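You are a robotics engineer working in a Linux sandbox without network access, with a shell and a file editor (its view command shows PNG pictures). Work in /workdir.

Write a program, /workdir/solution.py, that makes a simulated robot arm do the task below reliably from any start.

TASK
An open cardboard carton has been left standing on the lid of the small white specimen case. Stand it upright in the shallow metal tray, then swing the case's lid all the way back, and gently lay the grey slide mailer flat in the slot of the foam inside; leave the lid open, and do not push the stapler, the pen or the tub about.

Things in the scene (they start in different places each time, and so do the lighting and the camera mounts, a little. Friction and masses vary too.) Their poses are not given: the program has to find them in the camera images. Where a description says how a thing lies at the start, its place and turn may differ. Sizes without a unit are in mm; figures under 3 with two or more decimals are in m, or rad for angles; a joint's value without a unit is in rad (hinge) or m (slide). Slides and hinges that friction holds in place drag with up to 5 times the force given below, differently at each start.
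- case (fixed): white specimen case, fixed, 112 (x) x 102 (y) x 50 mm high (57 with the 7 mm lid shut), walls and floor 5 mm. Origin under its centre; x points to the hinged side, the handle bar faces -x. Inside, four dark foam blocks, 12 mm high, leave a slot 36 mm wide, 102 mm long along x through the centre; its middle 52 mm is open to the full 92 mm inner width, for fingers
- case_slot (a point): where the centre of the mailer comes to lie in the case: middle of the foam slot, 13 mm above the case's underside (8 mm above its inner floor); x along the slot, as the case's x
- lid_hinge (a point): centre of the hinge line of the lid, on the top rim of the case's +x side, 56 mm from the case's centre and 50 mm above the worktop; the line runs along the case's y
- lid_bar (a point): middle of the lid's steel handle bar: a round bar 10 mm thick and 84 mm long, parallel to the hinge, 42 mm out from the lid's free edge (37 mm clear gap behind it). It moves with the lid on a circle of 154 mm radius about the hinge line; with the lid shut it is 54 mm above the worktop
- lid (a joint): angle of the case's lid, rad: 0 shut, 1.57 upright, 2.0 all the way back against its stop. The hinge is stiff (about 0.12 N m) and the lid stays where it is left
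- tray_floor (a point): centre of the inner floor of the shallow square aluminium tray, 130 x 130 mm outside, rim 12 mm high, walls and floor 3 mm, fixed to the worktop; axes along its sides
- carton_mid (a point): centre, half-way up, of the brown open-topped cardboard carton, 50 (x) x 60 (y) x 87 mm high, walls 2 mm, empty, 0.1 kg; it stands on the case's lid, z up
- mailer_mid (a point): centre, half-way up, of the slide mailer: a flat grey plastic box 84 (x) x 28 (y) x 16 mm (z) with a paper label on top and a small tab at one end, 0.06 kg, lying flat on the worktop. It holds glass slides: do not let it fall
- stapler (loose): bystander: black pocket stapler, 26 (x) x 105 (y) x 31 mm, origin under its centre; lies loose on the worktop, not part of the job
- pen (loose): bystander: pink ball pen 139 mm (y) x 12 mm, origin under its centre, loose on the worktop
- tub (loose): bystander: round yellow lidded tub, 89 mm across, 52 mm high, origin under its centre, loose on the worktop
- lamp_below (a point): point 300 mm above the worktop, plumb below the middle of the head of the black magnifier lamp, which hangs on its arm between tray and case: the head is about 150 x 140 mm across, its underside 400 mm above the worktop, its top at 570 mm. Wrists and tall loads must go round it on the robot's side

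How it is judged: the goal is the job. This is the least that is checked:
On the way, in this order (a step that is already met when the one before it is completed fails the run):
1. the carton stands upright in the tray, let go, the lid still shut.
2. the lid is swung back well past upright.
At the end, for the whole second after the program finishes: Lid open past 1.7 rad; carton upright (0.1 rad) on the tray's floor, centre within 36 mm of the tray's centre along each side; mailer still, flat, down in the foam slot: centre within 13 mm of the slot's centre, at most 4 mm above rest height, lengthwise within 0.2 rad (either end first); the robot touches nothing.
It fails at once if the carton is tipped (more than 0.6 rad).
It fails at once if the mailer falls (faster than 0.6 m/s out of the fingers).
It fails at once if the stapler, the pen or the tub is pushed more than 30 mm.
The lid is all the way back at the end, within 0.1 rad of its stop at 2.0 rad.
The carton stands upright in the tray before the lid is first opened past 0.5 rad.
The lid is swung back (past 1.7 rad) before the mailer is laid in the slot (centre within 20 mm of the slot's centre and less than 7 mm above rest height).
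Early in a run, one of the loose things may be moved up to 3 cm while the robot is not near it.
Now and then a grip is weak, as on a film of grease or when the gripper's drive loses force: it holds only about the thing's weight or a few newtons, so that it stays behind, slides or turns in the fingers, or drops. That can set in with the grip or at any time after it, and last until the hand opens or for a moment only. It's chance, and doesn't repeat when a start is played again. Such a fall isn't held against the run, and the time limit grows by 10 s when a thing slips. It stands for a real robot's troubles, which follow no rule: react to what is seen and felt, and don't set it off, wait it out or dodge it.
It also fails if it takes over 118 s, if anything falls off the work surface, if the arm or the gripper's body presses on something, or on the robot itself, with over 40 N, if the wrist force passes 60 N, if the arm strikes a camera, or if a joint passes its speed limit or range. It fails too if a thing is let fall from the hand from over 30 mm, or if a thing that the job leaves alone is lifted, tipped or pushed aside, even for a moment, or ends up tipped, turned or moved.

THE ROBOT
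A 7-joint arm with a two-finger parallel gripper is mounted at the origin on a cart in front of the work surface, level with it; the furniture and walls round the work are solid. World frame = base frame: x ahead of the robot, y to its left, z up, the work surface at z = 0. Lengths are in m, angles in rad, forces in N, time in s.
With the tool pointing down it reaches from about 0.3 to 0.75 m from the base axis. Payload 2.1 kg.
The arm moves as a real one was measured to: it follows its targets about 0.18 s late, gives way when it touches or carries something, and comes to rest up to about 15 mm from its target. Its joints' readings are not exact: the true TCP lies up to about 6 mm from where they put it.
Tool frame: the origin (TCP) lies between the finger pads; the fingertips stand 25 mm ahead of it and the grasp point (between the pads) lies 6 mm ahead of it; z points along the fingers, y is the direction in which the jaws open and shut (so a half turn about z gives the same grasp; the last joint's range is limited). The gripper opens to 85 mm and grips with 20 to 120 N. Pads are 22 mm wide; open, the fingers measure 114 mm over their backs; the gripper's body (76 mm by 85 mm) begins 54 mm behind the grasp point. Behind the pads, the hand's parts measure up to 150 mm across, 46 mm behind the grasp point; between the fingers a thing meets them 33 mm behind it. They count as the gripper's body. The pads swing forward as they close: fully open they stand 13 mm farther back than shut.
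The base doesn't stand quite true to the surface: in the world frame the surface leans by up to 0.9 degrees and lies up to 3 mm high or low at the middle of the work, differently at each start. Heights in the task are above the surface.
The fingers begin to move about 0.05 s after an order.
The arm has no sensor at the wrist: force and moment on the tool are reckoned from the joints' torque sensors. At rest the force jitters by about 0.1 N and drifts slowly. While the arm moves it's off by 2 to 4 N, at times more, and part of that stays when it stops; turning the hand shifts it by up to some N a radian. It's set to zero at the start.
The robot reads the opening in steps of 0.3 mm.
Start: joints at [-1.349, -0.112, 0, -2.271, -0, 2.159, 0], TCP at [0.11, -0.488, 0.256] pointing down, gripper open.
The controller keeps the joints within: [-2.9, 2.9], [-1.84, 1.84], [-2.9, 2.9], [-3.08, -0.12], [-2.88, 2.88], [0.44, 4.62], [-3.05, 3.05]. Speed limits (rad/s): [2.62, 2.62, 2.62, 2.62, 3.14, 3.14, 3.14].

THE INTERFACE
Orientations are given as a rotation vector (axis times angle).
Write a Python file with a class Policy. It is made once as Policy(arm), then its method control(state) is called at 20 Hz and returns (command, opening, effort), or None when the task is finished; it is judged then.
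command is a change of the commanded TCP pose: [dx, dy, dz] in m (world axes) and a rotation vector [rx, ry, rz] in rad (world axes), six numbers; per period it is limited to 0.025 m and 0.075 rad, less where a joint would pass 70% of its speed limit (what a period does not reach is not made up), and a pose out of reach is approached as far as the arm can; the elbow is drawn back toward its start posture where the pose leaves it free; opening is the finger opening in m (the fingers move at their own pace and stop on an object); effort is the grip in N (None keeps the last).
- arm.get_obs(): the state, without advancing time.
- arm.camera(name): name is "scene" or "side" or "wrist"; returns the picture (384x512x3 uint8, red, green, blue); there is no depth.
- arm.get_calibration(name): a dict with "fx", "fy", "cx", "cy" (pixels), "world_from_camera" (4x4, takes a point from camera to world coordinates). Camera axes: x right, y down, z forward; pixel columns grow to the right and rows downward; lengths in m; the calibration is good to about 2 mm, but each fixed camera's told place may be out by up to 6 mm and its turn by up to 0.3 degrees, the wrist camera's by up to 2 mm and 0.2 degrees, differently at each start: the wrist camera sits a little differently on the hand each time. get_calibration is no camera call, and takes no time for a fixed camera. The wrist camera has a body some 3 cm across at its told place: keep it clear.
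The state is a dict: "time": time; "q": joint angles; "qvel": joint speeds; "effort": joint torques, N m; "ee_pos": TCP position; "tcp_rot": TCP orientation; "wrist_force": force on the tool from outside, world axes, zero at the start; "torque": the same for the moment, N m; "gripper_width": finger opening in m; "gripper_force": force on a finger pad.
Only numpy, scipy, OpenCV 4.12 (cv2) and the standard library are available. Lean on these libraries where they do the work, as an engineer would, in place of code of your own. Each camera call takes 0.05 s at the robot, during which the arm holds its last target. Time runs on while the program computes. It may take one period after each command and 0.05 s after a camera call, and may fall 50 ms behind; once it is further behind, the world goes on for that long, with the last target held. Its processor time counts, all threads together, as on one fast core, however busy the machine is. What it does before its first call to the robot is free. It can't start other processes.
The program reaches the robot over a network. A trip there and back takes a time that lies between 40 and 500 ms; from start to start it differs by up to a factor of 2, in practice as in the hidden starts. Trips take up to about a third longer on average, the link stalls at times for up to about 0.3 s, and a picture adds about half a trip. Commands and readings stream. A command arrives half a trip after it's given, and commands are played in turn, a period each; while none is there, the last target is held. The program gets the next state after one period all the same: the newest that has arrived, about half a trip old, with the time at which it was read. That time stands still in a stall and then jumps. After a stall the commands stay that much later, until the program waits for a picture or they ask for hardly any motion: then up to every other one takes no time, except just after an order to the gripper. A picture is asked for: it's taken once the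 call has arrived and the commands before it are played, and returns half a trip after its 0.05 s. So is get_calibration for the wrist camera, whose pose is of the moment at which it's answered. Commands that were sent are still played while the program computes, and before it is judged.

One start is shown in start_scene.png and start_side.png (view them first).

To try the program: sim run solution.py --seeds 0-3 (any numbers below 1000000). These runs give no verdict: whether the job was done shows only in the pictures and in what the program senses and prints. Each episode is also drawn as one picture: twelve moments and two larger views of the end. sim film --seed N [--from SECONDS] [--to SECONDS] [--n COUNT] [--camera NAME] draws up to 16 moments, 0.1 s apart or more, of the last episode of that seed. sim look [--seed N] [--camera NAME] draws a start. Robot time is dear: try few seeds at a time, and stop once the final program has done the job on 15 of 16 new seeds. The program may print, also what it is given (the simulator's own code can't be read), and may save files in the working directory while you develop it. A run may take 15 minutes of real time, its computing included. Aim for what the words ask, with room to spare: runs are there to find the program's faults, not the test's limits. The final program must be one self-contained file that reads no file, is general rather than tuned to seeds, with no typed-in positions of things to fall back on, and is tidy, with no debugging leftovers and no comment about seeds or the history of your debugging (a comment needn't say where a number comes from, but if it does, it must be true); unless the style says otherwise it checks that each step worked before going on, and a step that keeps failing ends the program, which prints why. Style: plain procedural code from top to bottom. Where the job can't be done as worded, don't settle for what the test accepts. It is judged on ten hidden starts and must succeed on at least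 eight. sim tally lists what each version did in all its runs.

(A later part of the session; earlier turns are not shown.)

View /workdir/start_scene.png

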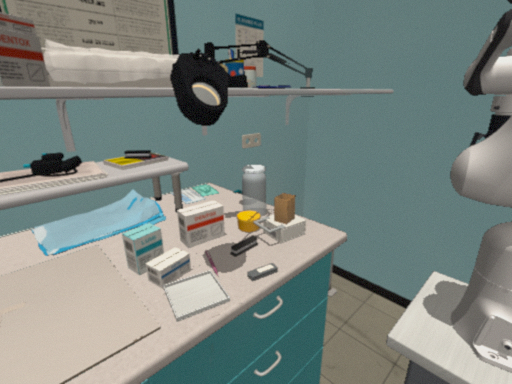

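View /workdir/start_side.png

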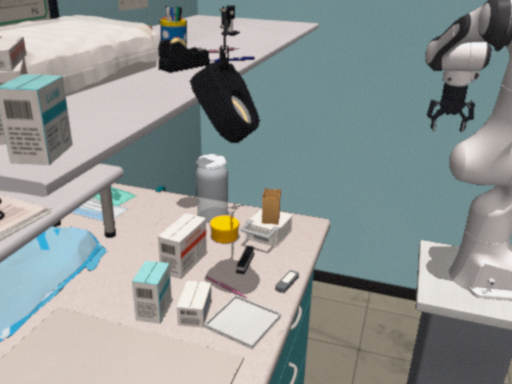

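```bash
cd /workdir && cat -n work.py | sed -n 1,480p
```

```bash
cd /workdir && cat -n work.py | sed -n 480,1000p; cat devtail.py show.py rec.py
```

```text
     1	"""Stand the carton in the tray, swing the case's lid back and lay the slide mailer in the slot.
     2	
     3	The two fixed cameras give rough places. The wrist camera then measures each thing just before it
     4	is handled, again in the hand, and once more afterwards to check the result. Lengths are in m.
     5	"""
     6	from collections import deque, namedtuple
     7	from itertools import product
     8	from types import SimpleNamespace
     9	
    10	import cv2
    11	import numpy as np
    12	from scipy import ndimage
    13	from scipy.optimize import least_squares
    14	from scipy.spatial.transform import Rotation
    15	
    16	cv2.setNumThreads(1)
    17	
    18	# ---------------------------------------------------------------- the things
    19	
    20	CARTON_SIZE = np.array([0.050, 0.060, 0.087])
    21	MAILER_SIZE = np.array([0.084, 0.028, 0.016])
    22	TRAY_SIZE = np.array([0.130, 0.130, 0.012])
    23	CASE_SIZE = np.array([0.112, 0.102, 0.050])
    24	HINGE = np.array([0.056, 0.0, 0.050])       # in the case's frame
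    25	BAR = np.array([-0.154, 0.0, 0.004])        # in the lid's frame, whose origin is HINGE
    26	BAR_WIDTH = 0.010
    27	LID_TOP = 0.057
    28	LID_STOP = 2.0                              # rad
    29	CASE_FLOOR, TRAY_FLOOR = 0.005, 0.003
    30	TUB_HEIGHT, STAPLER_HEIGHT, PEN_HEIGHT = 0.052, 0.031, 0.012
    31	LAMP_RADIUS = 0.088                         # of a sphere round the lamp's head
    32	
    33	# A straight edge at height z, lying at coordinate `at` on `axis` (0: x, 1: y) and running from
    34	# lo to hi along the other axis.
    35	# sign: +1 if the picture is brighter towards +axis, -1 if darker, 0 if it may be either.
    36	# radius: the edge is the outline of a round bar about that line, on the side the sign gives.
    37	# drop: the edge tops a dark wall this high, whose foot is the outline when the wall is in view.
    38	Edge = namedtuple("Edge", "axis at lo hi z sign radius drop", defaults=(0, 0.0, 0.0))
    39	
    40	
    41	def rectangle(x0, x1, y0, y1, z, inside=0):
    42	    """Four edges; inside is +1 where the rectangle is brighter than its surround."""
    43	    return [Edge(0, x0, y0, y1, z, inside), Edge(0, x1, y0, y1, z, -inside),
    44	            Edge(1, y0, x0, x1, z, inside), Edge(1, y1, x0, x1, z, -inside)]
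    45	
    46	
    47	TRAY_EDGES = rectangle(-0.063, 0.063, -0.063, 0.063, 0.008)
    48	LABEL_EDGES = rectangle(-0.032, 0.016, -0.0085, 0.0085, 0.016, inside=+1)
    49	MAILER_EDGES = LABEL_EDGES + rectangle(-0.042, 0.042, -0.014, 0.014, 0.015)
    50	HANDLE_EDGES = ([Edge(0, BAR[0], -0.036, 0.036, BAR[2], radius=r) for r in (-0.005, 0.005)]
    51	                + [Edge(1, y, -0.148, -0.117, BAR[2], radius=r)
    52	                   for y, r in product((-0.042, 0.042), (-0.005, 0.005))])
    53	LID_EDGES = HANDLE_EDGES + [Edge(0, -0.1115, -0.032, 0.032, 0.0065), Edge(0, -0.0005, -0.05, 0.05, 0.0065),
    54	                            Edge(1, -0.0505, -0.092, 0.0, 0.0065), Edge(1, 0.0505, -0.092, 0.0, 0.0065)]
    55	FOAM_EDGES = [edge for sx, sy in product((-1, 1), repeat=2) for edge in (       # the blocks are rounded
    56	    Edge(0, sx * 0.026, *sorted((sy * 0.021, sy * 0.043)), 0.016, -sx, drop=0.011),
    57	    Edge(1, sy * 0.018, *sorted((sx * 0.029, sx * 0.045)), 0.016, -sy, drop=0.011),
    58	    Edge(1, sy * 0.0455, *sorted((sx * 0.029, sx * 0.045)), 0.016, sy))]
    59	
    60	# How far a guessed pose may be out.
    61	LEVEL_SPREAD = np.array([0.01, 0.01, 0.006, 0.1, 0.008, 0.008])
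    62	LOOSE_SPREAD = np.array([0.03, 0.03, 0.003, 0.4, 0.03, 0.03])
    63	HELD_SPREAD = np.array([0.008, 0.008, 0.008, 0.03, 0.06, 0.06])
    64	
    65	# ---------------------------------------------------------------- the robot
    66	
    67	PERIOD = 0.05                               # s
    68	LAG = 11                                    # periods from a command to its showing in the state
    69	TRAVEL_SPEED, CARRY_SPEED, LIFT_SPEED = 0.26, 0.18, 0.08        # m/s
    70	SWING_SPEED, DESCENT_SPEED, CREEP_SPEED = 0.08, 0.035, 0.012    # m/s
    71	TURN_SPEED = 1.1                            # rad/s
    72	GRIP_FORCE, TOUCH_FORCE, KNOCK_FORCE = 30.0, 3.5, 25.0          # N
    73	STEER_GAIN = np.array([0.15, 0.15, 0.0, 0.1, 0.08, 0.08])       # per period
    74	ELBOW_TRIMS = (0.0, 0.008)
    75	TRIM_LIMIT = np.array([0.018, 0.018, 0.012, 0.04, 0.04, 0.04])
    76	WIDE_OPENING, BAR_OPENING, MAILER_OPENING, SLOT_OPENING = 0.085, 0.034, 0.042, 0.036
    77	LEAN = 0.22                                 # rad; keeps the wrist on the robot's side of the lamp
    78	WRIST, WRIST_TOP = np.array([0, 0, -0.255]), np.array([0, 0, -0.30])    # in the tool frame
    79	WRIST_RADIUS = 0.06                         # of spheres round the wrist's top and the forearm's end
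    80	# The hand's outline at rising heights above the fingertips: its half-width along the pads, and
    81	# how far it stands out behind a pad's face.
    82	HAND_RISE = (0.0, 0.020, 0.037, 0.051, 0.073)
    83	HAND_HALF_WIDTH = (0.011, 0.014, 0.015, 0.019, 0.040)
    84	HAND_BACK = (0.010, 0.0145, 0.022, 0.033, 0.040)
    85	TRIES = 4
    86	
    87	# ---------------------------------------------------------------- geometry
    88	# A pose is [x, y, z, yaw, pitch, roll]. A thing's origin is under its centre. The lid's is on the
    89	# hinge line, so that its pitch is the opening angle.
    90	
    91	
    92	class Trouble(Exception):
    93	    """A step did not work out."""
    94	
    95	
    96	def wrap(angle, period=2 * np.pi):
    97	    return (angle + period / 2) % period - period / 2
    98	
    99	
   100	def turn_of(pose):
   101	    return Rotation.from_euler("ZYX", pose[3:])
   102	
   103	
   104	def frame_of(pose):
   105	    frame = np.eye(4)
   106	    frame[:3, :3], frame[:3, 3] = turn_of(pose).as_matrix(), pose[:3]
   107	    return frame
   108	
   109	
   110	def to_world(pose, points):
   111	    return turn_of(pose).apply(points) + pose[:3]
   112	
   113	
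   114	def to_local(pose, points):
   115	    return turn_of(pose).inv().apply(points - pose[:3])
   116	
   117	
   118	def flat_pose(position, yaw):
   119	    return np.r_[position, yaw, 0.0, 0.0]
   120	
   121	
   122	def hand_pose(position, yaw, lean=0.0):
   123	    """Fingers down; `lean` tips the wrist towards the camera's side, about the jaws' axis."""
   124	    return np.r_[position, yaw, -lean, np.pi]
   125	
   126	
   127	def raised(pose, height):
   128	    return pose + [0, 0, height, 0, 0, 0]
   129	
   130	
   131	def tilt_of(pose):
   132	    return np.hypot(pose[4], pose[5])
   133	
   134	
   135	def carried(pose, start, end):
   136	    """Where `pose` comes to be if it moves rigidly with something going from `start` to `end`."""
   137	    frame = frame_of(end) @ np.linalg.inv(frame_of(start)) @ frame_of(pose)
   138	    near = pose[3:] + end[3:] - start[3:]
   139	    return np.r_[frame[:3, 3], near + wrap(Rotation.from_matrix(frame[:3, :3]).as_euler("ZYX") - near)]
   140	
   141	
   142	def box_corners(pose, size):
   143	    return to_world(pose, np.array(list(product((-0.5, 0.5), (-0.5, 0.5), (0, 1)))) * size)
   144	
   145	
   146	def box_top(pose, size):
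   147	    """Points about 3 mm apart all over the top of a box."""
   148	    xs, ys = (np.linspace(-side / 2, side / 2, int(side / 0.003)) for side in size[:2])
   149	    return to_world(pose, list(product(xs, ys, size[2:])))
   150	
   151	
   152	def fingertip_reach(opening):
   153	    """How far the fingertips stand ahead of the TCP."""
   154	    return 0.025 - 0.013 * (max(opening, 0.0) / WIDE_OPENING) ** 2.4
   155	
   156	
   157	def hand_gap(tops, hand, opening):
   158	    """Least level distance from the upright hand to things whose tops are the given points."""
   159	    x, y, z = to_local(hand, tops).T
   160	    rise = fingertip_reach(opening) - z
   161	    return np.min(np.maximum(abs(x) - np.interp(rise, HAND_RISE, HAND_HALF_WIDTH),
   162	                             abs(y) - np.interp(rise, HAND_RISE, HAND_BACK) - opening / 2))
   163	
   164	
   165	# ---------------------------------------------------------------- pictures
   166	
   167	
   168	def make_view(image, calibration):
   169	    """A picture with its camera. `clear` marks the pixels that may be used."""
   170	    frame = np.asarray(calibration["world_from_camera"])
   171	    grey = cv2.GaussianBlur(np.float32(cv2.cvtColor(image, cv2.COLOR_RGB2GRAY)), (0, 0), 0.6) + 20
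   172	    return SimpleNamespace(
   173	        image=image, grey=grey, log_grey=np.log(grey), clear=np.ones(grey.shape, np.uint8),
   174	        position=frame[:3, 3], axes=frame[:3, :3],
   175	        focal=np.array([calibration["fx"], calibration["fy"]]),
   176	        centre=np.array([calibration["cx"], calibration["cy"]]))
   177	
   178	
   179	def project(view, points):
   180	    seen = (points - view.position) @ view.axes
   181	    return seen[..., :2] / seen[..., 2:] * view.focal + view.centre
   182	
   183	
   184	def ray_through(view, pixel):
   185	    return view.axes @ np.r_[(pixel - view.centre) / view.focal, 1.0]
   186	
   187	
   188	def triangulate(views, pixels):
   189	    """The point nearest to the rays through the pixels, and how far the rays miss it."""
   190	    rays = [ray_through(view, pixel) for view, pixel in zip(views, pixels)]
   191	    across = [np.eye(3) - np.outer(ray, ray) / (ray @ ray) for ray in rays]
   192	    a, b = np.vstack(across), np.concatenate([m @ view.position for m, view in zip(across, views)])
   193	    point = np.linalg.lstsq(a, b, rcond=None)[0]
   194	    return point, np.linalg.norm(a @ point - b)
   195	
   196	
   197	def hide(view, corners):
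   198	    """Leave out the part of the picture that a convex body covers."""
   199	    cv2.fillConvexPoly(view.clear, cv2.convexHull(np.int32(project(view, corners).round())), 0)
   200	
   201	
   202	def sample(picture, pixels):
   203	    return ndimage.map_coordinates(picture, [pixels[..., 1], pixels[..., 0]], order=1, output=float)
   204	
   205	
   206	def plan_of(view, picture, plane, cell, half):
   207	    """The picture laid on a square grid in the plane, `half` cells to each side of its origin."""
   208	    square = np.array([[-1, -1, 0], [1, -1, 0], [1, 1, 0], [-1, 1, 0]]) * 10.0
   209	    warp = cv2.getPerspectiveTransform(np.float32(project(view, to_world(plane, square * cell))),
   210	                                       np.float32(square[:, :2] + half))
   211	    return cv2.warpPerspective(picture, warp, (2 * half + 1,) * 2)
   212	
   213	
   214	def robust(miss, scale):
   215	    """Residuals whose squares grow only slowly beyond `scale`."""
   216	    return np.sign(miss) * np.sqrt(np.log1p((miss / scale) ** 2))
   217	
   218	
   219	# ---------------------------------------------------------------- things known by their edges
   220	
   221	
   222	def plan_edges(view, plane, cell, half):
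   223	    """Edge responses (-1 to 1) across x and across y in the picture as laid on a level grid.
   224	    They saturate, so that a faint straight edge counts as much as a dark shadow."""
   225	    plan, clear = (plan_of(view, picture, plane, cell, half) for picture in (view.log_grey, view.clear))
   226	    gx, gy = cv2.Sobel(plan, -1, 1, 0, scale=0.25), cv2.Sobel(plan, -1, 0, 1, scale=0.25)
   227	    return [clear * a * abs(a) / (a * a + 3 * b * b + 0.06 ** 2) for a, b in ((gx, gy), (gy, gx))]
   228	
   229	
   230	def search_level(views, edges, centre, reach, cell, yaws, anchor=0.0):
   231	    """Best match of a level edge model whose point (anchor, 0, 0) is within `reach` of `centre`.
   232	    Returns the pose and a score from 0 to 1."""
   233	    edges = [e._replace(lo=e.lo - anchor, hi=e.hi - anchor) if e.axis else e._replace(at=e.at - anchor)
   234	             for e in edges]
   235	    height = np.mean([e.z for e in edges])
   236	    inner = int(reach / cell)
   237	    half = inner + 2 + int(max(max(abs(e.at + e.radius), -e.lo, e.hi) for e in edges) / cell)
   238	    outside = np.hypot(*np.mgrid[-inner:inner + 1, -inner:inner + 1]) > inner
   239	    best_pose, best_score = None, -1.0
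   240	    for yaw in yaws:
   241	        plane = raised(flat_pose(centre, yaw), height)
   242	        score = np.zeros(outside.shape, np.float32)
   243	        for view in views:
   244	            responses = plan_edges(view, plane, cell, half)
   245	            for e in edges:
   246	                response = e.sign * responses[e.axis] if e.sign else abs(responses[e.axis])
   247	                length = int((e.hi - e.lo) / cell) | 1
   248	                response = cv2.blur(response, (length, 1) if e.axis else (1, length))
   249	                response = cv2.dilate(response, np.ones((3, 1) if e.axis else (1, 3)))
   250	                middle = np.roll([e.at + e.radius, (e.lo + e.hi) / 2], e.axis)
   251	                col, row = half + np.int32((middle / cell).round())
   252	                score += np.sqrt(response[row - inner:row + inner + 1, col - inner:col + inner + 1].clip(0))
   253	        score[outside] = 0
   254	        _, top, _, (col, row) = cv2.minMaxLoc(cv2.GaussianBlur(score, (3, 3), 0))
   255	        if top > best_score:
   256	            position = to_world(plane, [(col - inner) * cell - anchor, (row - inner) * cell, -height])
   257	            best_pose, best_score = flat_pose(position, yaw), top
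   258	    return best_pose, best_score / (len(views) * len(edges))
   259	
   260	
   261	def edge_points(edges):
   262	    """Points 2 mm apart on the edges, with their directions, normals, signs, radii and drops."""
   263	    rows = []
   264	    for e in edges:
   265	        normal, tangent = np.eye(3)[e.axis], np.eye(3)[1 - e.axis]
   266	        for s in np.arange(e.lo + 0.002, e.hi - 0.001, 0.002):
   267	            point = e.at * normal + s * tangent + [0, 0, e.z]
   268	            rows.append(np.r_[point, tangent, normal, e.sign, e.radius, e.drop])
   269	    return np.split(np.array(rows), [3, 6, 9, 10, 11], axis=1)
   270	
   271	
   272	def edge_profiles(view, model, pose, span):
   273	    """Edge strength across each visible model point, up to `span` pixels to either side."""
   274	    points, tangents, normals, signs, radii, drops = model
   275	    to_camera = to_local(pose, view.position) - points
   276	    sideways = np.cross(tangents, to_camera)
   277	    sideways /= np.linalg.norm(sideways, axis=1, keepdims=True)
   278	    sideways *= np.sign(np.sum(sideways * normals, axis=1, keepdims=True))
   279	    wall_in_view = signs * np.sum(to_camera * normals, axis=1, keepdims=True) > 0
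   280	    points = points + radii * sideways - drops * wall_in_view * [0, 0, 1]
   281	    pixels, ahead, aside = (project(view, to_world(pose, points + 0.001 * d)) for d in (0, tangents, sideways))
   282	    run = (ahead - pixels) / np.linalg.norm(ahead - pixels, axis=1, keepdims=True)
   283	    across = run[:, ::-1] * [1, -1]
   284	    across *= np.sign(np.sum(across * (aside - pixels), axis=1, keepdims=True))
   285	    offsets = np.arange(-span - 0.75, span + 0.76, 0.25)
   286	    lines = pixels[:, None] + offsets[None, :, None] * across[:, None]
   287	    grey = np.mean([sample(view.grey, lines + k * run[:, None]) for k in (-1, 0, 1)], axis=0)
   288	    rise = (grey[:, 6:] - grey[:, :-6]) / (grey.mean(axis=1, keepdims=True) + 1)
   289	    strength = np.where(signs == 0, abs(rise), signs * rise)
   290	    seen = sample(view.clear, lines[:, [0, -1]]).min(axis=1) > 0.99
   291	    return points[seen], pixels[seen], across[seen], strength[seen], offsets[3:-3]
   292	
   293	
   294	def fit_edges(view, edges, guess, spread, spans=(5, 3, 2, 1.5)):
   295	    """Pull a pose onto the edges in the picture, looking `spans` pixels far in turn.
   296	    Returns the pose and the share of the visible model that lies on an edge."""
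   297	    model, scaled = edge_points(edges), np.zeros(6)
   298	    for span in spans:
   299	        points, pixels, across, strength, offsets = edge_profiles(view, model, guess + scaled * spread, span)
   300	        peaks = (strength == ndimage.maximum_filter1d(strength, 3, axis=1)) & (strength > 0.025)
   301	        peaks[:, [0, -1]] = False
   302	        merit = peaks * strength / (abs(strength) + 0.1) * np.exp(-(offsets / span) ** 2)
   303	        found = merit.max(axis=1) > 0
   304	        if found.sum() < 15:
   305	            return guess, 0.0
   306	        targets = pixels + offsets[merit.argmax(axis=1), None] * across
   307	
   308	        def misses(trial):
   309	            placed = project(view, to_world(guess + trial * spread, points))
   310	            return np.sum((placed - targets) * across, axis=1)[found]
   311	
   312	        scaled = least_squares(lambda trial: np.r_[robust(misses(trial), span / 4), 2 * trial],
   313	                               scaled, max_nfev=15, ftol=1e-4).x
   314	    return guess + scaled * spread, np.sum(abs(misses(scaled)) < 0.8) / len(found)
   315	
   316	
   317	def locate_lid(view, centre):
   318	    """The pose of the shut lid, whose middle is near `centre`, from a wrist picture."""
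   319	    guess, score = search_level([view], LID_EDGES, centre, 0.06, 0.002, np.arange(0, 2 * np.pi, 0.06), -HINGE[0])
   320	    pose, share = fit_edges(view, LID_EDGES, guess, LEVEL_SPREAD)
   321	    print("  lid", pose.round(4), "%.2f %.2f" % (score, share))  #DBG
   322	    DRAW(view, LID_EDGES, pose, "lid")  #DBG
   323	    if min(score, share) < 0.55:
   324	        raise Trouble("the lid was not recognised")
   325	    return flat_pose(pose[:3], wrap(pose[3]))
   326	
   327	
   328	def locate_mailer(view, centre, reach, cell):
   329	    """The pose of the mailer lying label up within `reach` of `centre`, from a wrist picture."""
   330	    guess, score = search_level([view], MAILER_EDGES, centre, reach, cell, np.arange(0, 2 * np.pi, 0.1))
   331	    pose, share = fit_edges(view, LABEL_EDGES, guess, LEVEL_SPREAD * [1, 1, 3, 1, 1, 1])
   332	    print("  mailer", pose.round(4), "%.2f %.2f" % (score, share))  #DBG
   333	    DRAW(view, MAILER_EDGES, pose, "mailer")  #DBG
   334	    if min(score, share) < 0.65:
   335	        raise Trouble("the mailer was not recognised")
   336	    return flat_pose(pose[:3], wrap(pose[3]))
   337	
   338	
   339	def locate_case(view, guess):
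   340	    """The pose of the open case, by its foam, from a wrist picture."""
   341	    pose, share = fit_edges(view, FOAM_EDGES, guess, LEVEL_SPREAD * [1, 1, 1, 0.3, 1, 1], (12, 6, 3, 2, 1.5))
   342	    print("  case", (pose - guess).round(4), "%.2f" % share)  #DBG
   343	    DRAW(view, FOAM_EDGES, pose, "case")  #DBG
   344	    if share < 0.65:
   345	        raise Trouble("the foam was not recognised")
   346	    return flat_pose(pose[:3], pose[3])
   347	
   348	
   349	def fit_held_mailer(view, guess):
   350	    return fit_edges(view, LABEL_EDGES, guess, HELD_SPREAD * [1, 1, 1, 1, 1, 0.2], (8, 5, 3, 2, 1.5))
   351	
   352	
   353	def lid_at(lid, angle):
   354	    return np.r_[lid[:4], angle, 0.0]
   355	
   356	
   357	def measure_lid_angle(view, lid, around):
   358	    """The opening angle near `around` at which the handle's outline best matches the picture."""
   359	    model = edge_points(HANDLE_EDGES)
   360	    angles = np.arange(max(around - 0.6, 0.0), min(around + 0.6, LID_STOP + 0.1), 0.01)
   361	    scores = []
   362	    for angle in angles:
   363	        strength = edge_profiles(view, model, lid_at(lid, angle), 2)[3].max(axis=1)
   364	        scores.append(np.sum(strength / (strength + 0.1)) / len(model[0]))
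   365	    print("  lid angle %.3f %.2f, expected %.2f" % (angles[np.argmax(scores)], max(scores), around))  #DBG
   366	    DRAW(view, HANDLE_EDGES, lid_at(lid, angles[np.argmax(scores)]), "angle")  #DBG
   367	    if max(scores) < 0.3:
   368	        raise Trouble("the lid's handle was not recognised")
   369	    return angles[np.argmax(scores)]
   370	
   371	
   372	# ---------------------------------------------------------------- things known by their colour
   373	
   374	
   375	def find_lamp(views):
   376	    """Centre of the lamp's head: the fattest black shape in the upper half of both pictures."""
   377	    pixels = []
   378	    for view in views:
   379	        value = cv2.blur(view.image, (3, 3)).max(axis=2)
   380	        dark = ndimage.binary_fill_holes(value < np.percentile(value, 0.5) + 30)
   381	        depth = cv2.distanceTransform(np.uint8(dark), cv2.DIST_L2, 5)[:len(dark) // 2]
   382	        pixels.append(np.argwhere(depth >= 0.85 * depth.max()).mean(axis=0)[::-1])
   383	    centre, miss = triangulate(views, pixels)
   384	    if miss > 0.04 or not 0.43 < centre[2] < 0.55:
   385	        raise Trouble("the lamp was not recognised")
   386	    return centre
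   387	
   388	
   389	def find_neighbours(view, mailer):
   390	    """Points on the tops of the tub, the stapler and the pen, as far as a wrist picture shows them."""
   391	    hue, saturation, value = cv2.split(cv2.cvtColor(cv2.blur(view.image, (3, 3)), cv2.COLOR_RGB2HSV))
   392	    black = value < 0.32 * np.percentile(value, 95)
   393	    yellow, pink = (hue > 14) & (hue < 35) & (saturation > 120), (hue > 150) & (saturation > 80)
   394	    hide(view, box_corners(mailer, MAILER_SIZE + 0.004))
   395	    cell, half, points = 0.002, 80, []
   396	    for mask, height in ((yellow, TUB_HEIGHT), (black, STAPLER_HEIGHT), (black | pink, PEN_HEIGHT)):
   397	        mask = cv2.morphologyEx(np.uint8(mask) * view.clear, cv2.MORPH_OPEN, np.ones((5, 5)))
   398	        top = plan_of(view, mask, raised(mailer, height), cell, half)
   399	        low = plan_of(view, mask | (1 - view.clear), raised(mailer, 0.4 * height), cell, half)
   400	        cells = np.argwhere(top & low)[:, ::-1] - half
   401	        points.append(to_world(mailer, np.c_[cells * cell, np.full(len(cells), height)]))
   402	    return np.vstack(points)
   403	
   404	
   405	def cardboard_mask(view):
   406	    hsv = cv2.cvtColor(cv2.GaussianBlur(view.image, (0, 0), 0.6), cv2.COLOR_RGB2HSV)
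   407	    mask = cv2.morphologyEx(cv2.inRange(hsv, (9, 85, 25), (19, 205, 255)), cv2.MORPH_CLOSE, np.ones((3, 3)))
   408	    return cv2.morphologyEx(mask, cv2.MORPH_OPEN, np.ones((5, 5))) > 0
   409	
   410	
   411	def cardboard_patches(view, least_area):
   412	    """Centres (pixels) of the cardboard-coloured patches."""
   413	    _, _, stats, centres = cv2.connectedComponentsWithStats(np.uint8(cardboard_mask(view)))
   414	    return list(centres[1:][stats[1:, cv2.CC_STAT_AREA] > least_area])
   415	
   416	
   417	def find_carton(views):
   418	    """Roughly where the carton stands, on the lid or lower: the highest brown patch both views see."""
   419	    points = [triangulate(views, pair) for pair in product(*(cardboard_patches(v, 100) for v in views))]
   420	    points = [point for point, miss in points if miss < 0.025 and 0.015 < point[2] < 0.15]
   421	    if not points:
   422	        raise Trouble("the carton is not to be seen")
   423	    middle = max(points, key=lambda point: point[2])
   424	    return np.r_[middle[:2], LID_TOP if middle[2] > (LID_TOP + CARTON_SIZE[2]) / 2 else 0.0]
   425	
   426	
   427	def carton_outline(view, pose):
   428	    """Pixels evenly spaced round the outline of a carton at the pose."""
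   429	    corners = project(view, box_corners(pose, CARTON_SIZE))
   430	    hull = corners[cv2.convexHull(np.float32(corners), returnPoints=False)[:, 0]]
   431	    hull = np.roll(hull, -np.argmin(hull @ [0.6, 0.8]), axis=0)
   432	    hull = np.vstack([hull, hull[:1]])
   433	    length = np.r_[0, np.cumsum(np.linalg.norm(np.diff(hull, axis=0), axis=1))]
   434	    spots = np.linspace(0, length[-1], 100, endpoint=False)
   435	    return np.column_stack([np.interp(spots, length, hull[:, k]) for k in (0, 1)])
   436	
   437	
   438	def fit_carton(view, guesses, spread):
   439	    """Fit the carton's outline to the brown patch from each guess in turn. Returns the best pose
   440	    and the share of its visible outline that lies on the border of the patch."""
   441	    mask = ndimage.binary_fill_holes(cardboard_mask(view))
   442	    outward = cv2.GaussianBlur(cv2.distanceTransform(np.uint8(~mask), cv2.DIST_L2, 5)
   443	                               - cv2.distanceTransform(np.uint8(mask), cv2.DIST_L2, 5), (0, 0), 1.0)
   444	
   445	    def misses(pose):
   446	        outline = carton_outline(view, pose)
   447	        seen = sample(view.clear, outline)
   448	        return sample(outward, outline) * seen, seen
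   449	
   450	    fits = []
   451	    for guess in guesses:
   452	        scaled = np.zeros(6)
   453	        for scale in (10.0, 1.5):
   454	            fit = least_squares(lambda trial: np.r_[robust(misses(guess + trial * spread)[0], scale), trial],
   455	                                scaled, max_nfev=12, ftol=1e-3)
   456	            scaled = fit.x
   457	        fits.append((fit.cost, guess + scaled * spread))
   458	    pose = min(fits, key=lambda f: f[0])[1]
   459	    miss, seen = misses(pose)
   460	    return pose, np.sum(seen * (abs(miss) < 2)) / max(seen.sum(), 30)
   461	
   462	
   463	def fit_held_carton(view, guess):
   464	    return fit_carton(view, [guess], HELD_SPREAD)
   465	
   466	
   467	def locate_carton(view, base):
   468	    """The pose of the carton standing near `base`, from a wrist picture."""
   469	    middle = base + [0, 0, 0.6 * CARTON_SIZE[2]]
   470	    patches = cardboard_patches(view, 2000)
   471	    if not patches:
   472	        raise Trouble("the carton is not under the hand")
   473	    ray = ray_through(view, min(patches, key=lambda pixel: np.linalg.norm(pixel - project(view, middle))))
   474	    base = base - middle + view.position + ray * (middle[2] - view.position[2]) / ray[2]
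   475	    pose, share = fit_carton(view, [flat_pose(base, k * np.pi / 6) for k in range(6)], LOOSE_SPREAD)
   476	    print("  carton", pose.round(4), "%.2f" % share)  #DBG
   477	    DRAW(view, CARTON_EDGES, pose, "carton")  #DBG
   478	    if share < 0.6 or tilt_of(pose) > 0.3:
   479	        raise Trouble("the carton is not seen standing upright")
   480	    return pose
```

```text
   480	    return pose
   481	
   482	
   483	# ---------------------------------------------------------------- moving the arm
   484	# The motions are generators that yield one command per period. `robot.goal` is where the TCP is
   485	# wanted, and `robot.trim` is added to it to make up for the friction in the joints.
   486	
   487	
   488	def measured_pose(robot):
   489	    angles = Rotation.from_rotvec(robot.state["tcp_rot"]).as_euler("ZYX")
   490	    return np.r_[robot.state["ee_pos"], robot.goal[3:] + wrap(angles - robot.goal[3:])]
   491	
   492	
   493	def felt_force(robot):
   494	    return np.median(robot.forces, axis=0)
   495	
   496	
   497	def lamp_gap(robot, pose):
   498	    """Clearance between the lamp's head and the wrist's top or the forearm's end."""
   499	    top, wrist = to_world(pose, [WRIST_TOP, WRIST])
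   500	    forearm = to_world(flat_pose(wrist, np.arctan2(wrist[1], wrist[0])), [-0.088, 0.07, 0])
   501	    return np.linalg.norm([top, forearm] - robot.lamp, axis=1).min() - LAMP_RADIUS - WRIST_RADIUS
   502	
   503	
   504	def clear_of_lamp(robot, pose, margin):
   505	    """The pose, moved level and away from the lamp until the wrist has the margin."""
   506	    pose = pose.copy()
   507	    while lamp_gap(robot, pose) < margin:
   508	        away = (to_world(pose, WRIST_TOP) - robot.lamp)[:2]
   509	        pose[:2] += 0.003 * away / np.linalg.norm(away)
   510	    return pose
   511	
   512	
   513	def step(robot):
   514	    """Send one command, then watch for a lost grip or a knock."""
   515	    target = robot.goal + robot.trim
   516	    command = np.r_[target[:3] - robot.sent[:3], (turn_of(target) * turn_of(robot.sent).inv()).as_rotvec()]
   517	    share = 1 / max(1.0, np.linalg.norm(command[:3]) / 0.02, np.linalg.norm(command[3:]) / 0.07)
   518	    robot.sent = robot.sent + share * (target - robot.sent)
   519	    yield share * command, robot.opening, GRIP_FORCE
   520	    if robot.held and robot.state["gripper_width"] < robot.held.width - 0.004:
   521	        robot.held = None
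   522	        raise Trouble("it slipped out of the fingers")
   523	    robot.forces.append(robot.state["wrist_force"])
   524	    if robot.guarded and np.linalg.norm(felt_force(robot)) > KNOCK_FORCE:
   525	        give_way(robot)
   526	        raise Trouble("the hand ran into something")
   527	
   528	
   529	def give_way(robot):
   530	    """Stop pressing: make the place where the hand is its target."""
   531	    robot.goal, robot.trim = measured_pose(robot), np.zeros(6)
   532	
   533	
   534	def pause(robot, seconds):
   535	    for _ in range(round(seconds / PERIOD)):
   536	        yield from step(robot)
   537	
   538	
   539	def come_to_rest(robot):
   540	    """Wait until the commands on their way have been played and the arm stands still."""
   541	    robot.arm.get_calibration("wrist")      # answered only after the commands before it
   542	    yield from pause(robot, 0.15)
   543	    for _ in range(20):
   544	        if np.abs(robot.state["qvel"]).max() < 0.02:
   545	            break
   546	        yield from step(robot)
   547	
   548	
   549	def follow(robot, waypoints, speed):
   550	    """Go through the waypoints at an even speed, with soft starts, stops and corners."""
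   551	    path = [robot.goal]
   552	    for pose in waypoints:
   553	        change = pose - path[-1]
   554	        seconds = max(np.linalg.norm(change[:3]) / speed, np.linalg.norm(change[3:]) / TURN_SPEED)
   555	        path.extend(np.linspace(path[-1], pose, int(seconds / PERIOD) + 2)[1:])
   556	    path = np.pad(np.array(path), ((3, 3), (0, 0)), mode="edge")
   557	    for pose in ndimage.uniform_filter1d(path, 7, axis=0, mode="nearest")[1:]:
   558	        robot.goal = pose
   559	        yield from step(robot)
   560	
   561	
   562	def travel(robot, waypoints, speed=TRAVEL_SPEED):
   563	    """Go through the waypoints, bending the way round the lamp, and come to rest."""
   564	    robot.goal, robot.trim = robot.goal + robot.trim, np.zeros(6)
   565	    corners = [robot.goal, *waypoints]
   566	    path = [pose for a, b in zip(corners, corners[1:])
   567	            for pose in np.linspace(a, b, int(np.linalg.norm(b[:3] - a[:3]) / 0.05) + 2)[1:]]
   568	    path = [clear_of_lamp(robot, pose, 0.04) for pose in path[:-1]] + [clear_of_lamp(robot, path[-1], 0.025)]
   569	    yield from follow(robot, path, speed)
   570	    yield from come_to_rest(robot)
   571	
   572	
   573	def descend(robot, pose, gate, tolerance, feel=0.0):
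   574	    """Go straight down to the pose from rest above it, steering out sideways error on the way.
   575	    The hand passes the height `gate` above the pose only once it is within the tolerance. With
   576	    `feel` it creeps from there on, at most that far past the pose, until it meets resistance.
   577	    Returns whether it did."""
   578	    # Going down, the elbow sticks. It yields outwards at the upper trim and inwards at the lower.
   579	    outward = np.r_[pose[:2], 0.0] / np.linalg.norm(pose[:2])
   580	    short_by = (to_world(pose, WRIST) - to_world(measured_pose(robot), WRIST)) @ outward
   581	    robot.trim = np.r_[outward * np.interp(short_by, (-0.002, 0.002), ELBOW_TRIMS), 0.0, 0.0, 0.0]
   582	    trims = deque([robot.trim], maxlen=LAG)
   583	    free_force, waited = felt_force(robot)[2], 0.0
   584	    while robot.goal[2] > pose[2] - feel:
   585	        error = pose - measured_pose(robot)
   586	        still_to_show = robot.trim - trims[0]
   587	        gain = STEER_GAIN if len(trims) == LAG else STEER_GAIN * [0, 0, 0, 1, 0, 0]
   588	        robot.trim = np.clip(robot.trim + gain * (error - still_to_show), -TRIM_LIMIT, TRIM_LIMIT)
   589	        trims.append(robot.trim)
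   590	        height = robot.goal[2] - pose[2]
   591	        speed = CREEP_SPEED if feel and height < gate else DESCENT_SPEED
   592	        if gate <= height < gate + 0.002 and np.linalg.norm(error[:2]) > tolerance and waited < 3.0:
   593	            speed, waited = 0.0, waited + PERIOD
   594	        robot.goal = np.r_[pose[:2], max(robot.goal[2] - speed * PERIOD, pose[2] - feel), pose[3:]]
   595	        yield from step(robot)
   596	        push, near = felt_force(robot)[2] - free_force, -error[2] < gate
   597	        if not near:
   598	            free_force += 0.03 * push
   599	        if push > (TOUCH_FORCE if feel and near else 2 * TOUCH_FORCE):
   600	            print("  touch %.1f" % robot.state["time"], (error * 1000).round(1), (robot.trim * 1000).round(1), "waited %.2f" % waited)  #DBG
   601	            return True
   602	    print("  descend %.1f" % robot.state["time"], (error * 1000).round(1), (robot.trim * 1000).round(1), "waited %.2f" % waited)  #DBG
   603	    return False
   604	
   605	
   606	def set_down(robot, place, gate, tolerance, slack, opening):
   607	    """Lower what is held until it stands, and let go if the hand is then within `slack` of `place`."""
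   608	    above = np.r_[place[:2], max(robot.goal[2], place[2] + gate + 0.01), place[3:]]
   609	    if np.linalg.norm((above - robot.goal) * [1, 1, 1, 0.1, 0.1, 0.1]) > 0.008:
   610	        yield from travel(robot, [above], LIFT_SPEED)
   611	    if not (yield from descend(robot, place, gate, tolerance, feel=0.03)):
   612	        raise Trouble("nothing was felt underneath")
   613	    too_high = measured_pose(robot)[2] - place[2]
   614	    if too_high > slack:
   615	        raise Trouble(f"it came down on something {1000 * too_high:.0f} mm too high")
   616	    yield from let_go(robot, opening)
   617	
   618	
   619	def take_hold(robot, grasp, gate, tolerance, width):
   620	    """Go down to the grasp and close the fingers on a thing `width` across."""
   621	    if (yield from descend(robot, grasp, gate, tolerance)):
   622	        raise Trouble("the fingers came down on something")
   623	    yield from come_to_rest(robot)
   624	    print("  at grasp", ((grasp - measured_pose(robot)) * 1000).round(1))  #DBG
   625	    if measured_pose(robot)[2] > grasp[2] + 0.008:
   626	        raise Trouble("the fingers did not get down to the grasp")
   627	    for opening in [*np.arange(width + 0.012, width - 0.004, -0.002), 0.0]:     # softly
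   628	        robot.opening = min(opening, robot.opening)
   629	        yield from step(robot)
   630	    yield from come_to_rest(robot)
   631	    for _ in range(20):
   632	        before = robot.state
   633	        yield from pause(robot, 0.1)
   634	        closing = before["gripper_width"] - robot.state["gripper_width"]
   635	        if robot.state["time"] > before["time"] + PERIOD and closing < 0.0005:
   636	            break
   637	    found = robot.state["gripper_width"]
   638	    print("  grip %.1f %.4f %.0f" % (robot.state["time"], found, robot.state["gripper_force"]))  #DBG
   639	    if abs(found - width) > 0.004:
   640	        raise Trouble(f"the fingers closed to {1000 * found:.0f} mm instead of {1000 * width:.0f}")
   641	    if robot.state["gripper_force"] < GRIP_FORCE / 2:
   642	        raise Trouble("the grip is weak")
   643	    robot.held = SimpleNamespace(width=found)
   644	
   645	
   646	def let_go(robot, opening):
   647	    """Take the strain out of the arm, so that it does not spring, and open the fingers."""
   648	    give_way(robot)
   649	    yield from pause(robot, 0.25)
   650	    yield from release(robot, opening)
   651	
   652	
   653	def release(robot, opening):
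   654	    robot.held, robot.opening = None, opening
   655	    for _ in range(40):
   656	        yield from step(robot)
   657	        if abs(robot.state["gripper_width"] - opening) < 0.004:
   658	            break
   659	
   660	
   661	def back_off(robot, opening):
   662	    """After trouble: stop, open the fingers unless they hold something, and rise clear."""
   663	    robot.guarded = False
   664	    robot.goal = raised(robot.goal, max(measured_pose(robot)[2] - robot.goal[2], 0.0))
   665	    yield from pause(robot, 0.2)
   666	    if not robot.held:
   667	        yield from release(robot, opening)
   668	    yield from follow(robot, [raised(robot.goal, 0.03)], LIFT_SPEED)
   669	    yield from travel(robot, [raised(robot.goal, 0.02)], LIFT_SPEED)
   670	    robot.guarded = True
   671	
   672	
   673	def keep_trying(robot, name, attempt, job):
   674	    """Run `attempt` until it gets through, backing off after each failure."""
   675	    for count in range(1, TRIES + 1):
   676	        try:
   677	            if count > 1:
   678	                yield from back_off(robot, job.safe_opening)
   679	            return (yield from attempt(robot, job))
   680	        except Trouble as trouble:
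   681	            print(f"{robot.state['time']:.0f} s, {name}, try {count}: {trouble}")
   682	    give_way(robot)
   683	    yield from pause(robot, 0.2)
   684	    raise Trouble(f"{name} failed {TRIES} times")
   685	
   686	
   687	def look_fixed(robot):
   688	    return [make_view(robot.arm.camera(name), robot.arm.get_calibration(name)) for name in ("scene", "side")]
   689	
   690	
   691	def look_wrist(robot):
   692	    """A wrist picture with the hand left out; the arm must be at rest."""
   693	    image = robot.arm.camera("wrist")
   694	    robot.state = robot.arm.get_obs()
   695	    hand = measured_pose(robot)
   696	    view = make_view(image, dict(robot.wrist_camera, world_from_camera=frame_of(hand) @ robot.camera_mount))
   697	    gap, tip = robot.state["gripper_width"] / 2, fingertip_reach(robot.state["gripper_width"])
   698	    pad = list(product((-0.012, 0.012), (gap - 0.001, gap + 0.010), (tip, tip - 0.04)))
   699	    link = [(x, y, z) for x in (-0.018, 0.018)
   700	            for y, z in ((gap + 0.02, tip - 0.04), (gap, tip - 0.04), (0.075, -0.05), (0.008, -0.065))]
   701	    for part, side in product((pad, link), (-1, 1)):
   702	        hide(view, to_world(hand, np.array(part) * [1, side, 1]))
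   703	    hide(view, to_world(hand, list(product((-0.025, 0.025), (-0.045, 0.045), (-0.04, -0.07)))))
   704	    return view
   705	
   706	
   707	def look_at_held(robot, name, fit):
   708	    """Measure how the held thing lies in the hand, and keep that in `robot.held`.
   709	    Returns the picture and how far the thing has slid and turned since it was last seen."""
   710	    view = look_wrist(robot)
   711	    hand = measured_pose(robot)
   712	    expected = carried(robot.held.thing, robot.held.hand, hand)
   713	    fits = []
   714	    for slide, swing in ((0, 0), (0.008, 0), (0.018, 0), (0, 0.25), (0, -0.25), (0.008, 0.5), (0.008, -0.5)):
   715	        fits.append(fit(view, carried(expected, hand, hand + [0, 0, -slide, 0, swing, 0])))
   716	        if fits[-1][1] > 0.85:
   717	            break
   718	    pose, share = max(fits, key=lambda f: f[1])
   719	    print("  held", (pose - expected).round(4), "%.2f" % share, len(fits))  #DBG
   720	    DRAW(view, CARTON_EDGES if name == "carton" else MAILER_EDGES, pose, "held")  #DBG
   721	    if share < 0.65:
   722	        print(f"The {name} is not seen where it should be in the hand.")
   723	        return view, np.inf, np.inf
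   724	    robot.held.thing, robot.held.hand = pose, hand
   725	    return view, abs(pose[2] - expected[2]), tilt_of(pose - expected)
   726	
   727	
   728	def lift(robot, name, thing, fit, height, opening):
   729	    """Lift the thing just gripped; if it does not come along squarely, put it back."""
   730	    grasp = robot.held.hand = measured_pose(robot)
   731	    off_centre = to_local(grasp, thing[:3]) * [0, 1, 0]     # the closing jaws have centred it
   732	    robot.held.thing = np.r_[thing[:3] - turn_of(grasp).apply(off_centre), thing[3:]]
   733	    yield from follow(robot, [raised(robot.goal, height + 0.006)], LIFT_SPEED)
   734	    yield from come_to_rest(robot)
   735	    _, slid, turned = look_at_held(robot, name, fit)
   736	    if slid > 0.007 or turned > 0.15:
   737	        yield from descend(robot, grasp, height / 2, 0.01, feel=0.012)
   738	        yield from let_go(robot, opening)
   739	        raise Trouble(f"the {name} shifted in the fingers")
   740	
   741	
   742	def hand_for(robot, place):
   743	    """The hand's pose that brings the held thing to `place`."""
   744	    return carried(robot.held.hand, robot.held.thing, place)
   745	
   746	
   747	# ---------------------------------------------------------------- the job
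   748	
   749	
   750	def survey(robot, job):
   751	    """Find the lamp, the carton and the tray in the fixed cameras."""
   752	    for _ in range(TRIES):
   753	        views = look_fixed(robot)
   754	        try:
   755	            robot.lamp = find_lamp(views)
   756	            job.carton_base = job.case_middle = find_carton(views)
   757	            job.tray, score = search_level(views, TRAY_EDGES, np.r_[robot.lamp[:2], 0.0], 0.35, 0.004,
   758	                                           np.arange(0, np.pi / 2, 0.09))
   759	            print("  survey", robot.lamp, job.carton_base, job.tray, "%.2f" % score)  #DBG
< truncated lines 281-310 >
..., CARTON_SIZE[2] - 0.014]), yaw, LEAN)
   790	        yield from travel(robot, [raised(grasp, 0.06)])
   791	        yield from take_hold(robot, grasp, 0.034, 0.006, width)
   792	        yield from lift(robot, "carton", carton, fit_held_carton, 0.02, WIDE_OPENING)
   793	
   794	    # Carry it over the handle and the loose things, with the wrist leaning towards the robot.
   795	    yaw = robot.held.thing[3] - robot.held.hand[3]
   796	    stand = flat_pose(job.tray[:3] + [0, 0, TRAY_FLOOR], yaw)
   797	    place = hand_for(robot, stand)
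   798	    waypoints = [raised(place, 0.04)]
   799	    if np.linalg.norm(place[:2] - robot.goal[:2]) > 0.1:
   800	        high = max(robot.goal[2], place[2] + LID_TOP + 0.015)
   801	        waypoints = [np.r_[robot.goal[:2], high, robot.goal[3:]],
   802	                     np.r_[0.3 * robot.goal[:2] + 0.7 * place[:2], high, place[3:]]] + waypoints
   803	    yield from travel(robot, waypoints, CARRY_SPEED)
   804	
   805	    look_at_held(robot, "carton", fit_held_carton)
   806	    yield from set_down(robot, hand_for(robot, stand), 0.016, 0.008, 0.014, WIDE_OPENING)
   807	    yield from follow(robot, [raised(robot.goal, 0.045)], LIFT_SPEED)
   808	    carton = job.carton = yield from look_at_carton(robot, stand[:3])
   809	    if not stands_in_tray(carton, job.tray):
   810	        job.carton_base = carton[:3]
   811	        raise Trouble("the carton does not stand on the tray's floor")
   812	
   813	
   814	def find_lid(robot, job):
   815	    job.safe_opening = robot.opening = WIDE_OPENING
   816	    centre = np.r_[job.case_middle[:2], HINGE[2]]
   817	    yield from travel(robot, [hand_pose(centre + [0, 0, 0.12], 0.0, LEAN)])
   818	    job.lid = locate_lid(look_wrist(robot), centre)
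   819	    job.case = flat_pose(to_world(job.lid, -HINGE), job.lid[3])
   820	
   821	
   822	def bar_grasp(lid, angle):
   823	    """The hand's pose on the handle bar, with the camera and the wrist on the robot's side."""
   824	    hand = hand_pose(to_world(lid_at(lid, angle), BAR), wrap(lid[3] + np.pi / 2, np.pi), LEAN)
   825	    return np.r_[to_world(hand, [0, 0, -0.009]), hand[3:]]
   826	
   827	
   828	def angle_in_hand(robot, lid):
   829	    """The lid's angle if its bar is between the pads."""
   830	    x, _, z = to_local(lid, to_world(measured_pose(robot), [0, 0, 0.009]))
   831	    return np.arctan2(z, -x) - np.arctan2(BAR[2], -BAR[0])
   832	
   833	
   834	def look_at_lid(robot, job):
   835	    yield from travel(robot, [raised(bar_grasp(job.lid, job.lid_angle), 0.06)], LIFT_SPEED)
   836	    job.lid_angle = measure_lid_angle(look_wrist(robot), job.lid, job.lid_angle)
   837	    job.lid_seen = True
   838	
   839	
   840	def swing_to_stop(robot, job):
   841	    """Take the held bar round the hinge, creeping at the end, until the stop is felt."""
   842	    angle, speed, least_drag = job.lid_angle, 0.0, np.inf
   843	    tangent = turn_of(lid_at(job.lid, LID_STOP)).apply([0, 0, 1])
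   844	    drags = deque(maxlen=5)
   845	    while angle < LID_STOP + 0.25:
   846	        wanted = SWING_SPEED if angle < LID_STOP - 0.04 else CREEP_SPEED
   847	        speed += np.clip(wanted - speed, -0.015, 0.01)
   848	        angle += speed * PERIOD / -BAR[0]
   849	        robot.goal, robot.trim = bar_grasp(job.lid, angle), 0.9 * robot.trim
   850	        yield from step(robot)
   851	        job.lid_angle = angle_in_hand(robot, job.lid)
   852	        drags.append(-robot.state["wrist_force"] @ tangent)
   853	        if job.lid_angle > LID_STOP - 0.07:
   854	            least_drag = min(least_drag, np.mean(drags))
   855	        if np.mean(drags) > least_drag + TOUCH_FORCE:
   856	            break
   857	    print("  swing %.1f %.3f %.3f" % (robot.state["time"], angle, job.lid_angle))  #DBG
   858	
   859	
   860	def open_lid(robot, job):
   861	    job.safe_opening = robot.opening = BAR_OPENING
   862	    if not job.lid_seen:
   863	        yield from look_at_lid(robot, job)
   864	    if job.lid_angle < LID_STOP - 0.05:
   865	        job.lid_seen = False
   866	        grasp = bar_grasp(job.lid, job.lid_angle)
   867	        yield from travel(robot, [raised(grasp, 0.05)])
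   868	        yield from take_hold(robot, grasp, 0.024, 0.005, BAR_WIDTH)
   869	        try:
   870	            yield from swing_to_stop(robot, job)
   871	        finally:
   872	            robot.held = None               # the lid stays where it is left, so it can be let go
   873	        yield from let_go(robot, BAR_OPENING)
   874	        yield from look_at_lid(robot, job)
   875	    if job.lid_angle < LID_STOP - 0.05:
   876	        raise Trouble(f"the lid stands at {job.lid_angle:.2f} rad")
   877	
   878	
   879	def search_for_mailer(robot, job):
   880	    """Look over the worktop between case and tray from high up, from a new place each time."""
   881	    share = (0.35, 0.6, 0.15)[job.searches % 3]
   882	    job.searches += 1
   883	    spot = job.case[:2] + [0.6, share] * (job.tray[:2] - job.case[:2])
   884	    robot.opening = WIDE_OPENING
   885	    above = hand_pose(np.r_[spot, 0.28], 0.0, LEAN)
   886	    yield from travel(robot, [np.r_[robot.goal[:2], max(robot.goal[2], 0.25), robot.goal[3:]], above])
   887	    view = look_wrist(robot)
   888	    mailer = locate_mailer(view, np.r_[(job.case[:2] + job.tray[:2]) / 2, 0.0], 0.22, 0.002)
   889	    job.neighbours = find_neighbours(view, mailer)
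   890	    return mailer
   891	
   892	
   893	def over_case(job, position):
   894	    return np.all(np.abs(to_local(job.case, position)[:2]) < CASE_SIZE[:2] / 2)
   895	
   896	
   897	def hand_at_mailer(job, mailer, along=0.0, turn=0.0, opening=MAILER_SIZE[1]):
   898	    """The hand's pose with its fingertips just above the mailer's underside. Of its two yaws this
   899	    is the one with the camera away from the lid and the last joint well within its range."""
   900	    middle = job.case[3] if over_case(job, mailer[:3]) else np.arctan2(mailer[1], mailer[0]) - 1.1
   901	    return hand_pose(to_world(mailer, [along, 0, 0.003 + fingertip_reach(opening)]),
   902	                     middle + wrap(mailer[3] + turn - middle, np.pi))
   903	
   904	
   905	def look_at_mailer(robot, job, guess):
   906	    robot.opening = WIDE_OPENING
   907	    above = raised(hand_at_mailer(job, guess), 0.095)
   908	    yield from travel(robot, [np.r_[robot.goal[:2], max(robot.goal[2], above[2]), robot.goal[3:]], above])
   909	    view = look_wrist(robot)
   910	    return view, locate_mailer(view, guess[:3], 0.06, 0.0015)
   911	
   912	
   913	def lies_in_slot(mailer, case):
   914	    x, y, z = to_local(case, mailer[:3])
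   915	    print("  in slot?", np.round([x, y, z, wrap(mailer[3] - case[3], np.pi), tilt_of(mailer)], 4))  #DBG
   916	    askew = abs(wrap(mailer[3] - case[3], np.pi))
   917	    return abs(x) < 0.011 and abs(y) < 0.0065 and z < CASE_FLOOR + 0.0055 and askew < 0.13
   918	
   919	
   920	def hover(robot, pose):
   921	    """Come to rest over a pose on the worktop, as high as the lamp allows."""
   922	    height = next((h for h in (0.06, 0.05, 0.04) if lamp_gap(robot, raised(pose, h)) > 0.018), 0.03)
   923	    high = clear_of_lamp(robot, raised(pose, 0.075), 0.025)
   924	    yield from follow(robot, [high, raised(pose, height)], CARRY_SPEED)
   925	    yield from come_to_rest(robot)
   926	
   927	
   928	def rise(robot, height):
   929	    """Go straight up by `height`, or as far as the lamp allows."""
   930	    heights = [h for h in np.arange(height, 0.025, -0.005) if lamp_gap(robot, raised(robot.goal, h)) > 0.018]
   931	    yield from follow(robot, [raised(robot.goal, max(heights, default=0.025))], LIFT_SPEED)
   932	
   933	
   934	def tops_around(job, view, mailer):
   935	    """Points on the tops of everything that the hand must miss near the mailer."""
   936	    open_lid_box = flat_pose(to_world(job.lid, [0.035, 0, 0]), job.lid[3]), np.array([0.07, 0.102, 0.15])
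   937	    boxes = [(job.case, CASE_SIZE), (job.tray, TRAY_SIZE), (job.carton, CARTON_SIZE), open_lid_box]
   938	    return np.vstack([find_neighbours(view, mailer)] + [box_top(*box) for box in boxes])
   939	
   940	
   941	def plan_grasp(job, tops, mailer):
   942	    """The hand's pose and opening for the mailer, and the room that leaves beside the fingers.
   943	    The grasp goes narrow or a little off the middle only where neighbours make it necessary."""
   944	    choices = []
   945	    for along, opening in product((0.0, 0.007, -0.007), (MAILER_OPENING, SLOT_OPENING)):
   946	        grasp = hand_at_mailer(job, mailer, along)
   947	        choices.append((grasp, opening, hand_gap(tops, grasp, opening)))
   948	    return max(choices, key=lambda choice: min(choice[2], 0.005))
   949	
   950	
   951	def plan_slide(job, tops, mailer):
   952	    """The hand's first and last pose for pushing the mailer, end on with shut fingers, to where
   953	    it can be grasped; None if there is no clear way."""
   954	    along, across, _ = to_local(mailer, tops).T
   955	    best_room, best = 0.0, None
   956	    for distance, way in product(np.arange(0.02, 0.115, 0.01), (-1, 1)):
   957	        if to_world(mailer, [way * distance, 0, 0])[0] < min(mailer[0], job.tray[0]) - 0.015:
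   958	            continue                        # towards the worktop's front edge
   959	        pusher = [hand_at_mailer(job, mailer, way * s, np.pi / 2, 0.0)
   960	                  for s in np.linspace(-0.066, distance - 0.053, 8)]
   961	        lane = np.maximum(abs(along - way * distance / 2) - (distance + MAILER_SIZE[0]) / 2,
   962	                          abs(across) - MAILER_SIZE[1] / 2)
   963	        room = min(0.01, lane.min(), min(hand_gap(tops, pose, 0.0) for pose in pusher) + 0.004,
   964	                   hand_gap(tops, hand_at_mailer(job, mailer, way * distance), MAILER_OPENING) - 0.004)
   965	        if room > best_room + 0.001:
   966	            best_room, best = room, (pusher[0], pusher[-1])
   967	    print("  slide", best, best_room)  #DBG
   968	    return best
   969	
   970	
   971	def slide_mailer(robot, start, end):
   972	    robot.opening = 0.0
   973	    yield from hover(robot, start)
   974	    if (yield from descend(robot, start, 0.02, 0.004)):
   975	        raise Trouble("the fingers came down on something")
   976	    yield from pause(robot, 0.3)
   977	    yield from follow(robot, [end], DESCENT_SPEED)
   978	    yield from come_to_rest(robot)
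   979	    give_way(robot)
   980	    yield from rise(robot, 0.06)
   981	
   982	
   983	def pick_up_mailer(robot, job, view, mailer):
   984	    if over_case(job, mailer[:3]):
   985	        grasp, opening = hand_at_mailer(job, mailer), SLOT_OPENING
   986	    else:
   987	        tops = tops_around(job, view, mailer)
   988	        grasp, opening, room = plan_grasp(job, tops, mailer)
   989	        print("  room %.4f %.3f" % (room, opening))  #DBG
   990	        TOPS(view, tops, mailer)  #DBG
   991	        slide = plan_slide(job, np.vstack([tops, job.neighbours]), mailer) if room < 0.001 else None
   992	        if slide:
   993	            print("The mailer is hemmed in; sliding it clear.")
   994	            job.safe_opening = 0.0
   995	            yield from slide_mailer(robot, *slide)
   996	            view, mailer = yield from look_at_mailer(robot, job, mailer + slide[1] - slide[0])
   997	            grasp, opening, room = plan_grasp(job, tops_around(job, view, mailer), mailer)
   998	            print("  room %.4f %.3f" % (room, opening))  #DBG
   999	    job.mailer = mailer
  1000	    job.safe_opening = robot.opening = opening

import pickle
np.set_printoptions(precision=4, suppress=True, linewidth=150)
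CARTON_EDGES = rectangle(-0.025, 0.025, -0.030, 0.030, 0.087) + rectangle(-0.025, 0.025, -0.030, 0.030, 0.0)
REC = dict(draw=[], log=[], fixed=[])
def DRAW(view, edges, pose, name):
    REC['draw'].append((dict(image=view.image, clear=view.clear.copy(), position=view.position, axes=view.axes, focal=view.focal, centre=view.centre), [tuple(e) for e in edges], np.array(pose), name, REC['log'][-1][0]['time'] if REC['log'] else 0))
_lf = look_fixed
def look_fixed(robot):
    v = _lf(robot); REC['fixed'].append([dict(image=x.image, position=x.position, axes=x.axes, focal=x.focal, centre=x.centre) for x in v]); return v
_P = Policy
class Policy(_P):
    def control(self, state):
        try:
            c = super().control(state)
        except Exception:
            import traceback; print(traceback.format_exc()); c = None
        r = self.robot
        REC['log'].append((state, r.goal.copy(), r.trim.copy(), r.opening))
        if c is None or (state['time'] > 116 and 'saved' not in REC):
            REC['saved'] = 1
            k = int(r.arm.get_calibration('scene')['world_from_camera'][1, 3] * 1e5); print('id', k, 'min lamp gap %.3f' % min(lamp_gap(r, np.r_[s['ee_pos'], g[3:]]) for s, g, *_ in REC['log']))
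            pickle.dump(REC, open(f'/workdir/d/r_{k}.pkl', 'wb'))
        return c
def TOPS(view, tops, mailer):
    REC.setdefault('tops', []).append((len(REC['draw']) - 1, tops, mailer))
import sys,pickle,cv2,numpy as np
from types import SimpleNamespace as NS
import work as w
def sheet(k,sel=None):
    R=pickle.load(open(f'd/r_{k}.pkl','rb'));ims=[];last=None
    for v,E,pose,name,t in R['draw']:
        if sel and name not in sel: continue
        v=NS(**v)
        if last is None or not np.array_equal(last,v.image):
            im=cv2.resize(v.image,None,fx=1.5,fy=1.5,interpolation=cv2.INTER_CUBIC); ims.append(im); last=v.image
            cv2.drawContours(im,[np.int32(c*1.5) for c in cv2.findContours(1-v.clear,cv2.RETR_LIST,cv2.CHAIN_APPROX_SIMPLE)[0]],-1,(0,255,0))
            cv2.putText(im,'%s %s %.1f'%(k,name,t),(110,20),0,.6,(255,0,255),2)
        for p in w.project(v,w.to_world(pose,w.edge_points([w.Edge(*e) for e in E])[0])):
            if np.abs(p).max()<1e4: cv2.circle(im,tuple(((p+.5)*1.5).astype(int).tolist()),1,(255,0,0),-1)
    return [i[:500,100:680] for i in ims]
if __name__=='__main__':
    ks=[a for a in sys.argv[1:] if a.isdigit()]; sel=[a for a in sys.argv[1:] if not a.isdigit()]
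    ims=sum((sheet(k,sel) for k in ks),[]); n=4 if len(ims)<=16 else 6
    while len(ims)%n: ims.append(ims[0]*0)
    o=np.vstack([np.hstack(ims[i:i+n]) for i in range(0,len(ims),n)]); s=min(1,2000/o.shape[1])
    cv2.imwrite('t.png',cv2.resize(o,None,fx=s,fy=s,interpolation=cv2.INTER_AREA)[...,::-1])
import work as w, numpy as np, pickle,cv2
from scipy.spatial.transform import Rotation
from types import SimpleNamespace as NS
np.set_printoptions(precision=4,suppress=True,linewidth=170)
w.DRAW=lambda *a:None
def mv(d):
    T=np.eye(4);T[:3,:3]=d['axes'];T[:3,3]=d['position']
    v=w.make_view(d['image'],dict(world_from_camera=T,fx=d['focal'][0],fy=d['focal'][1],cx=d['centre'][0],cy=d['centre'][1]))
    if 'clear' in d: v.clear=d['clear'].copy()
    return v
def load(k): return pickle.load(open(f'd/r_{k}.pkl','rb'))
```

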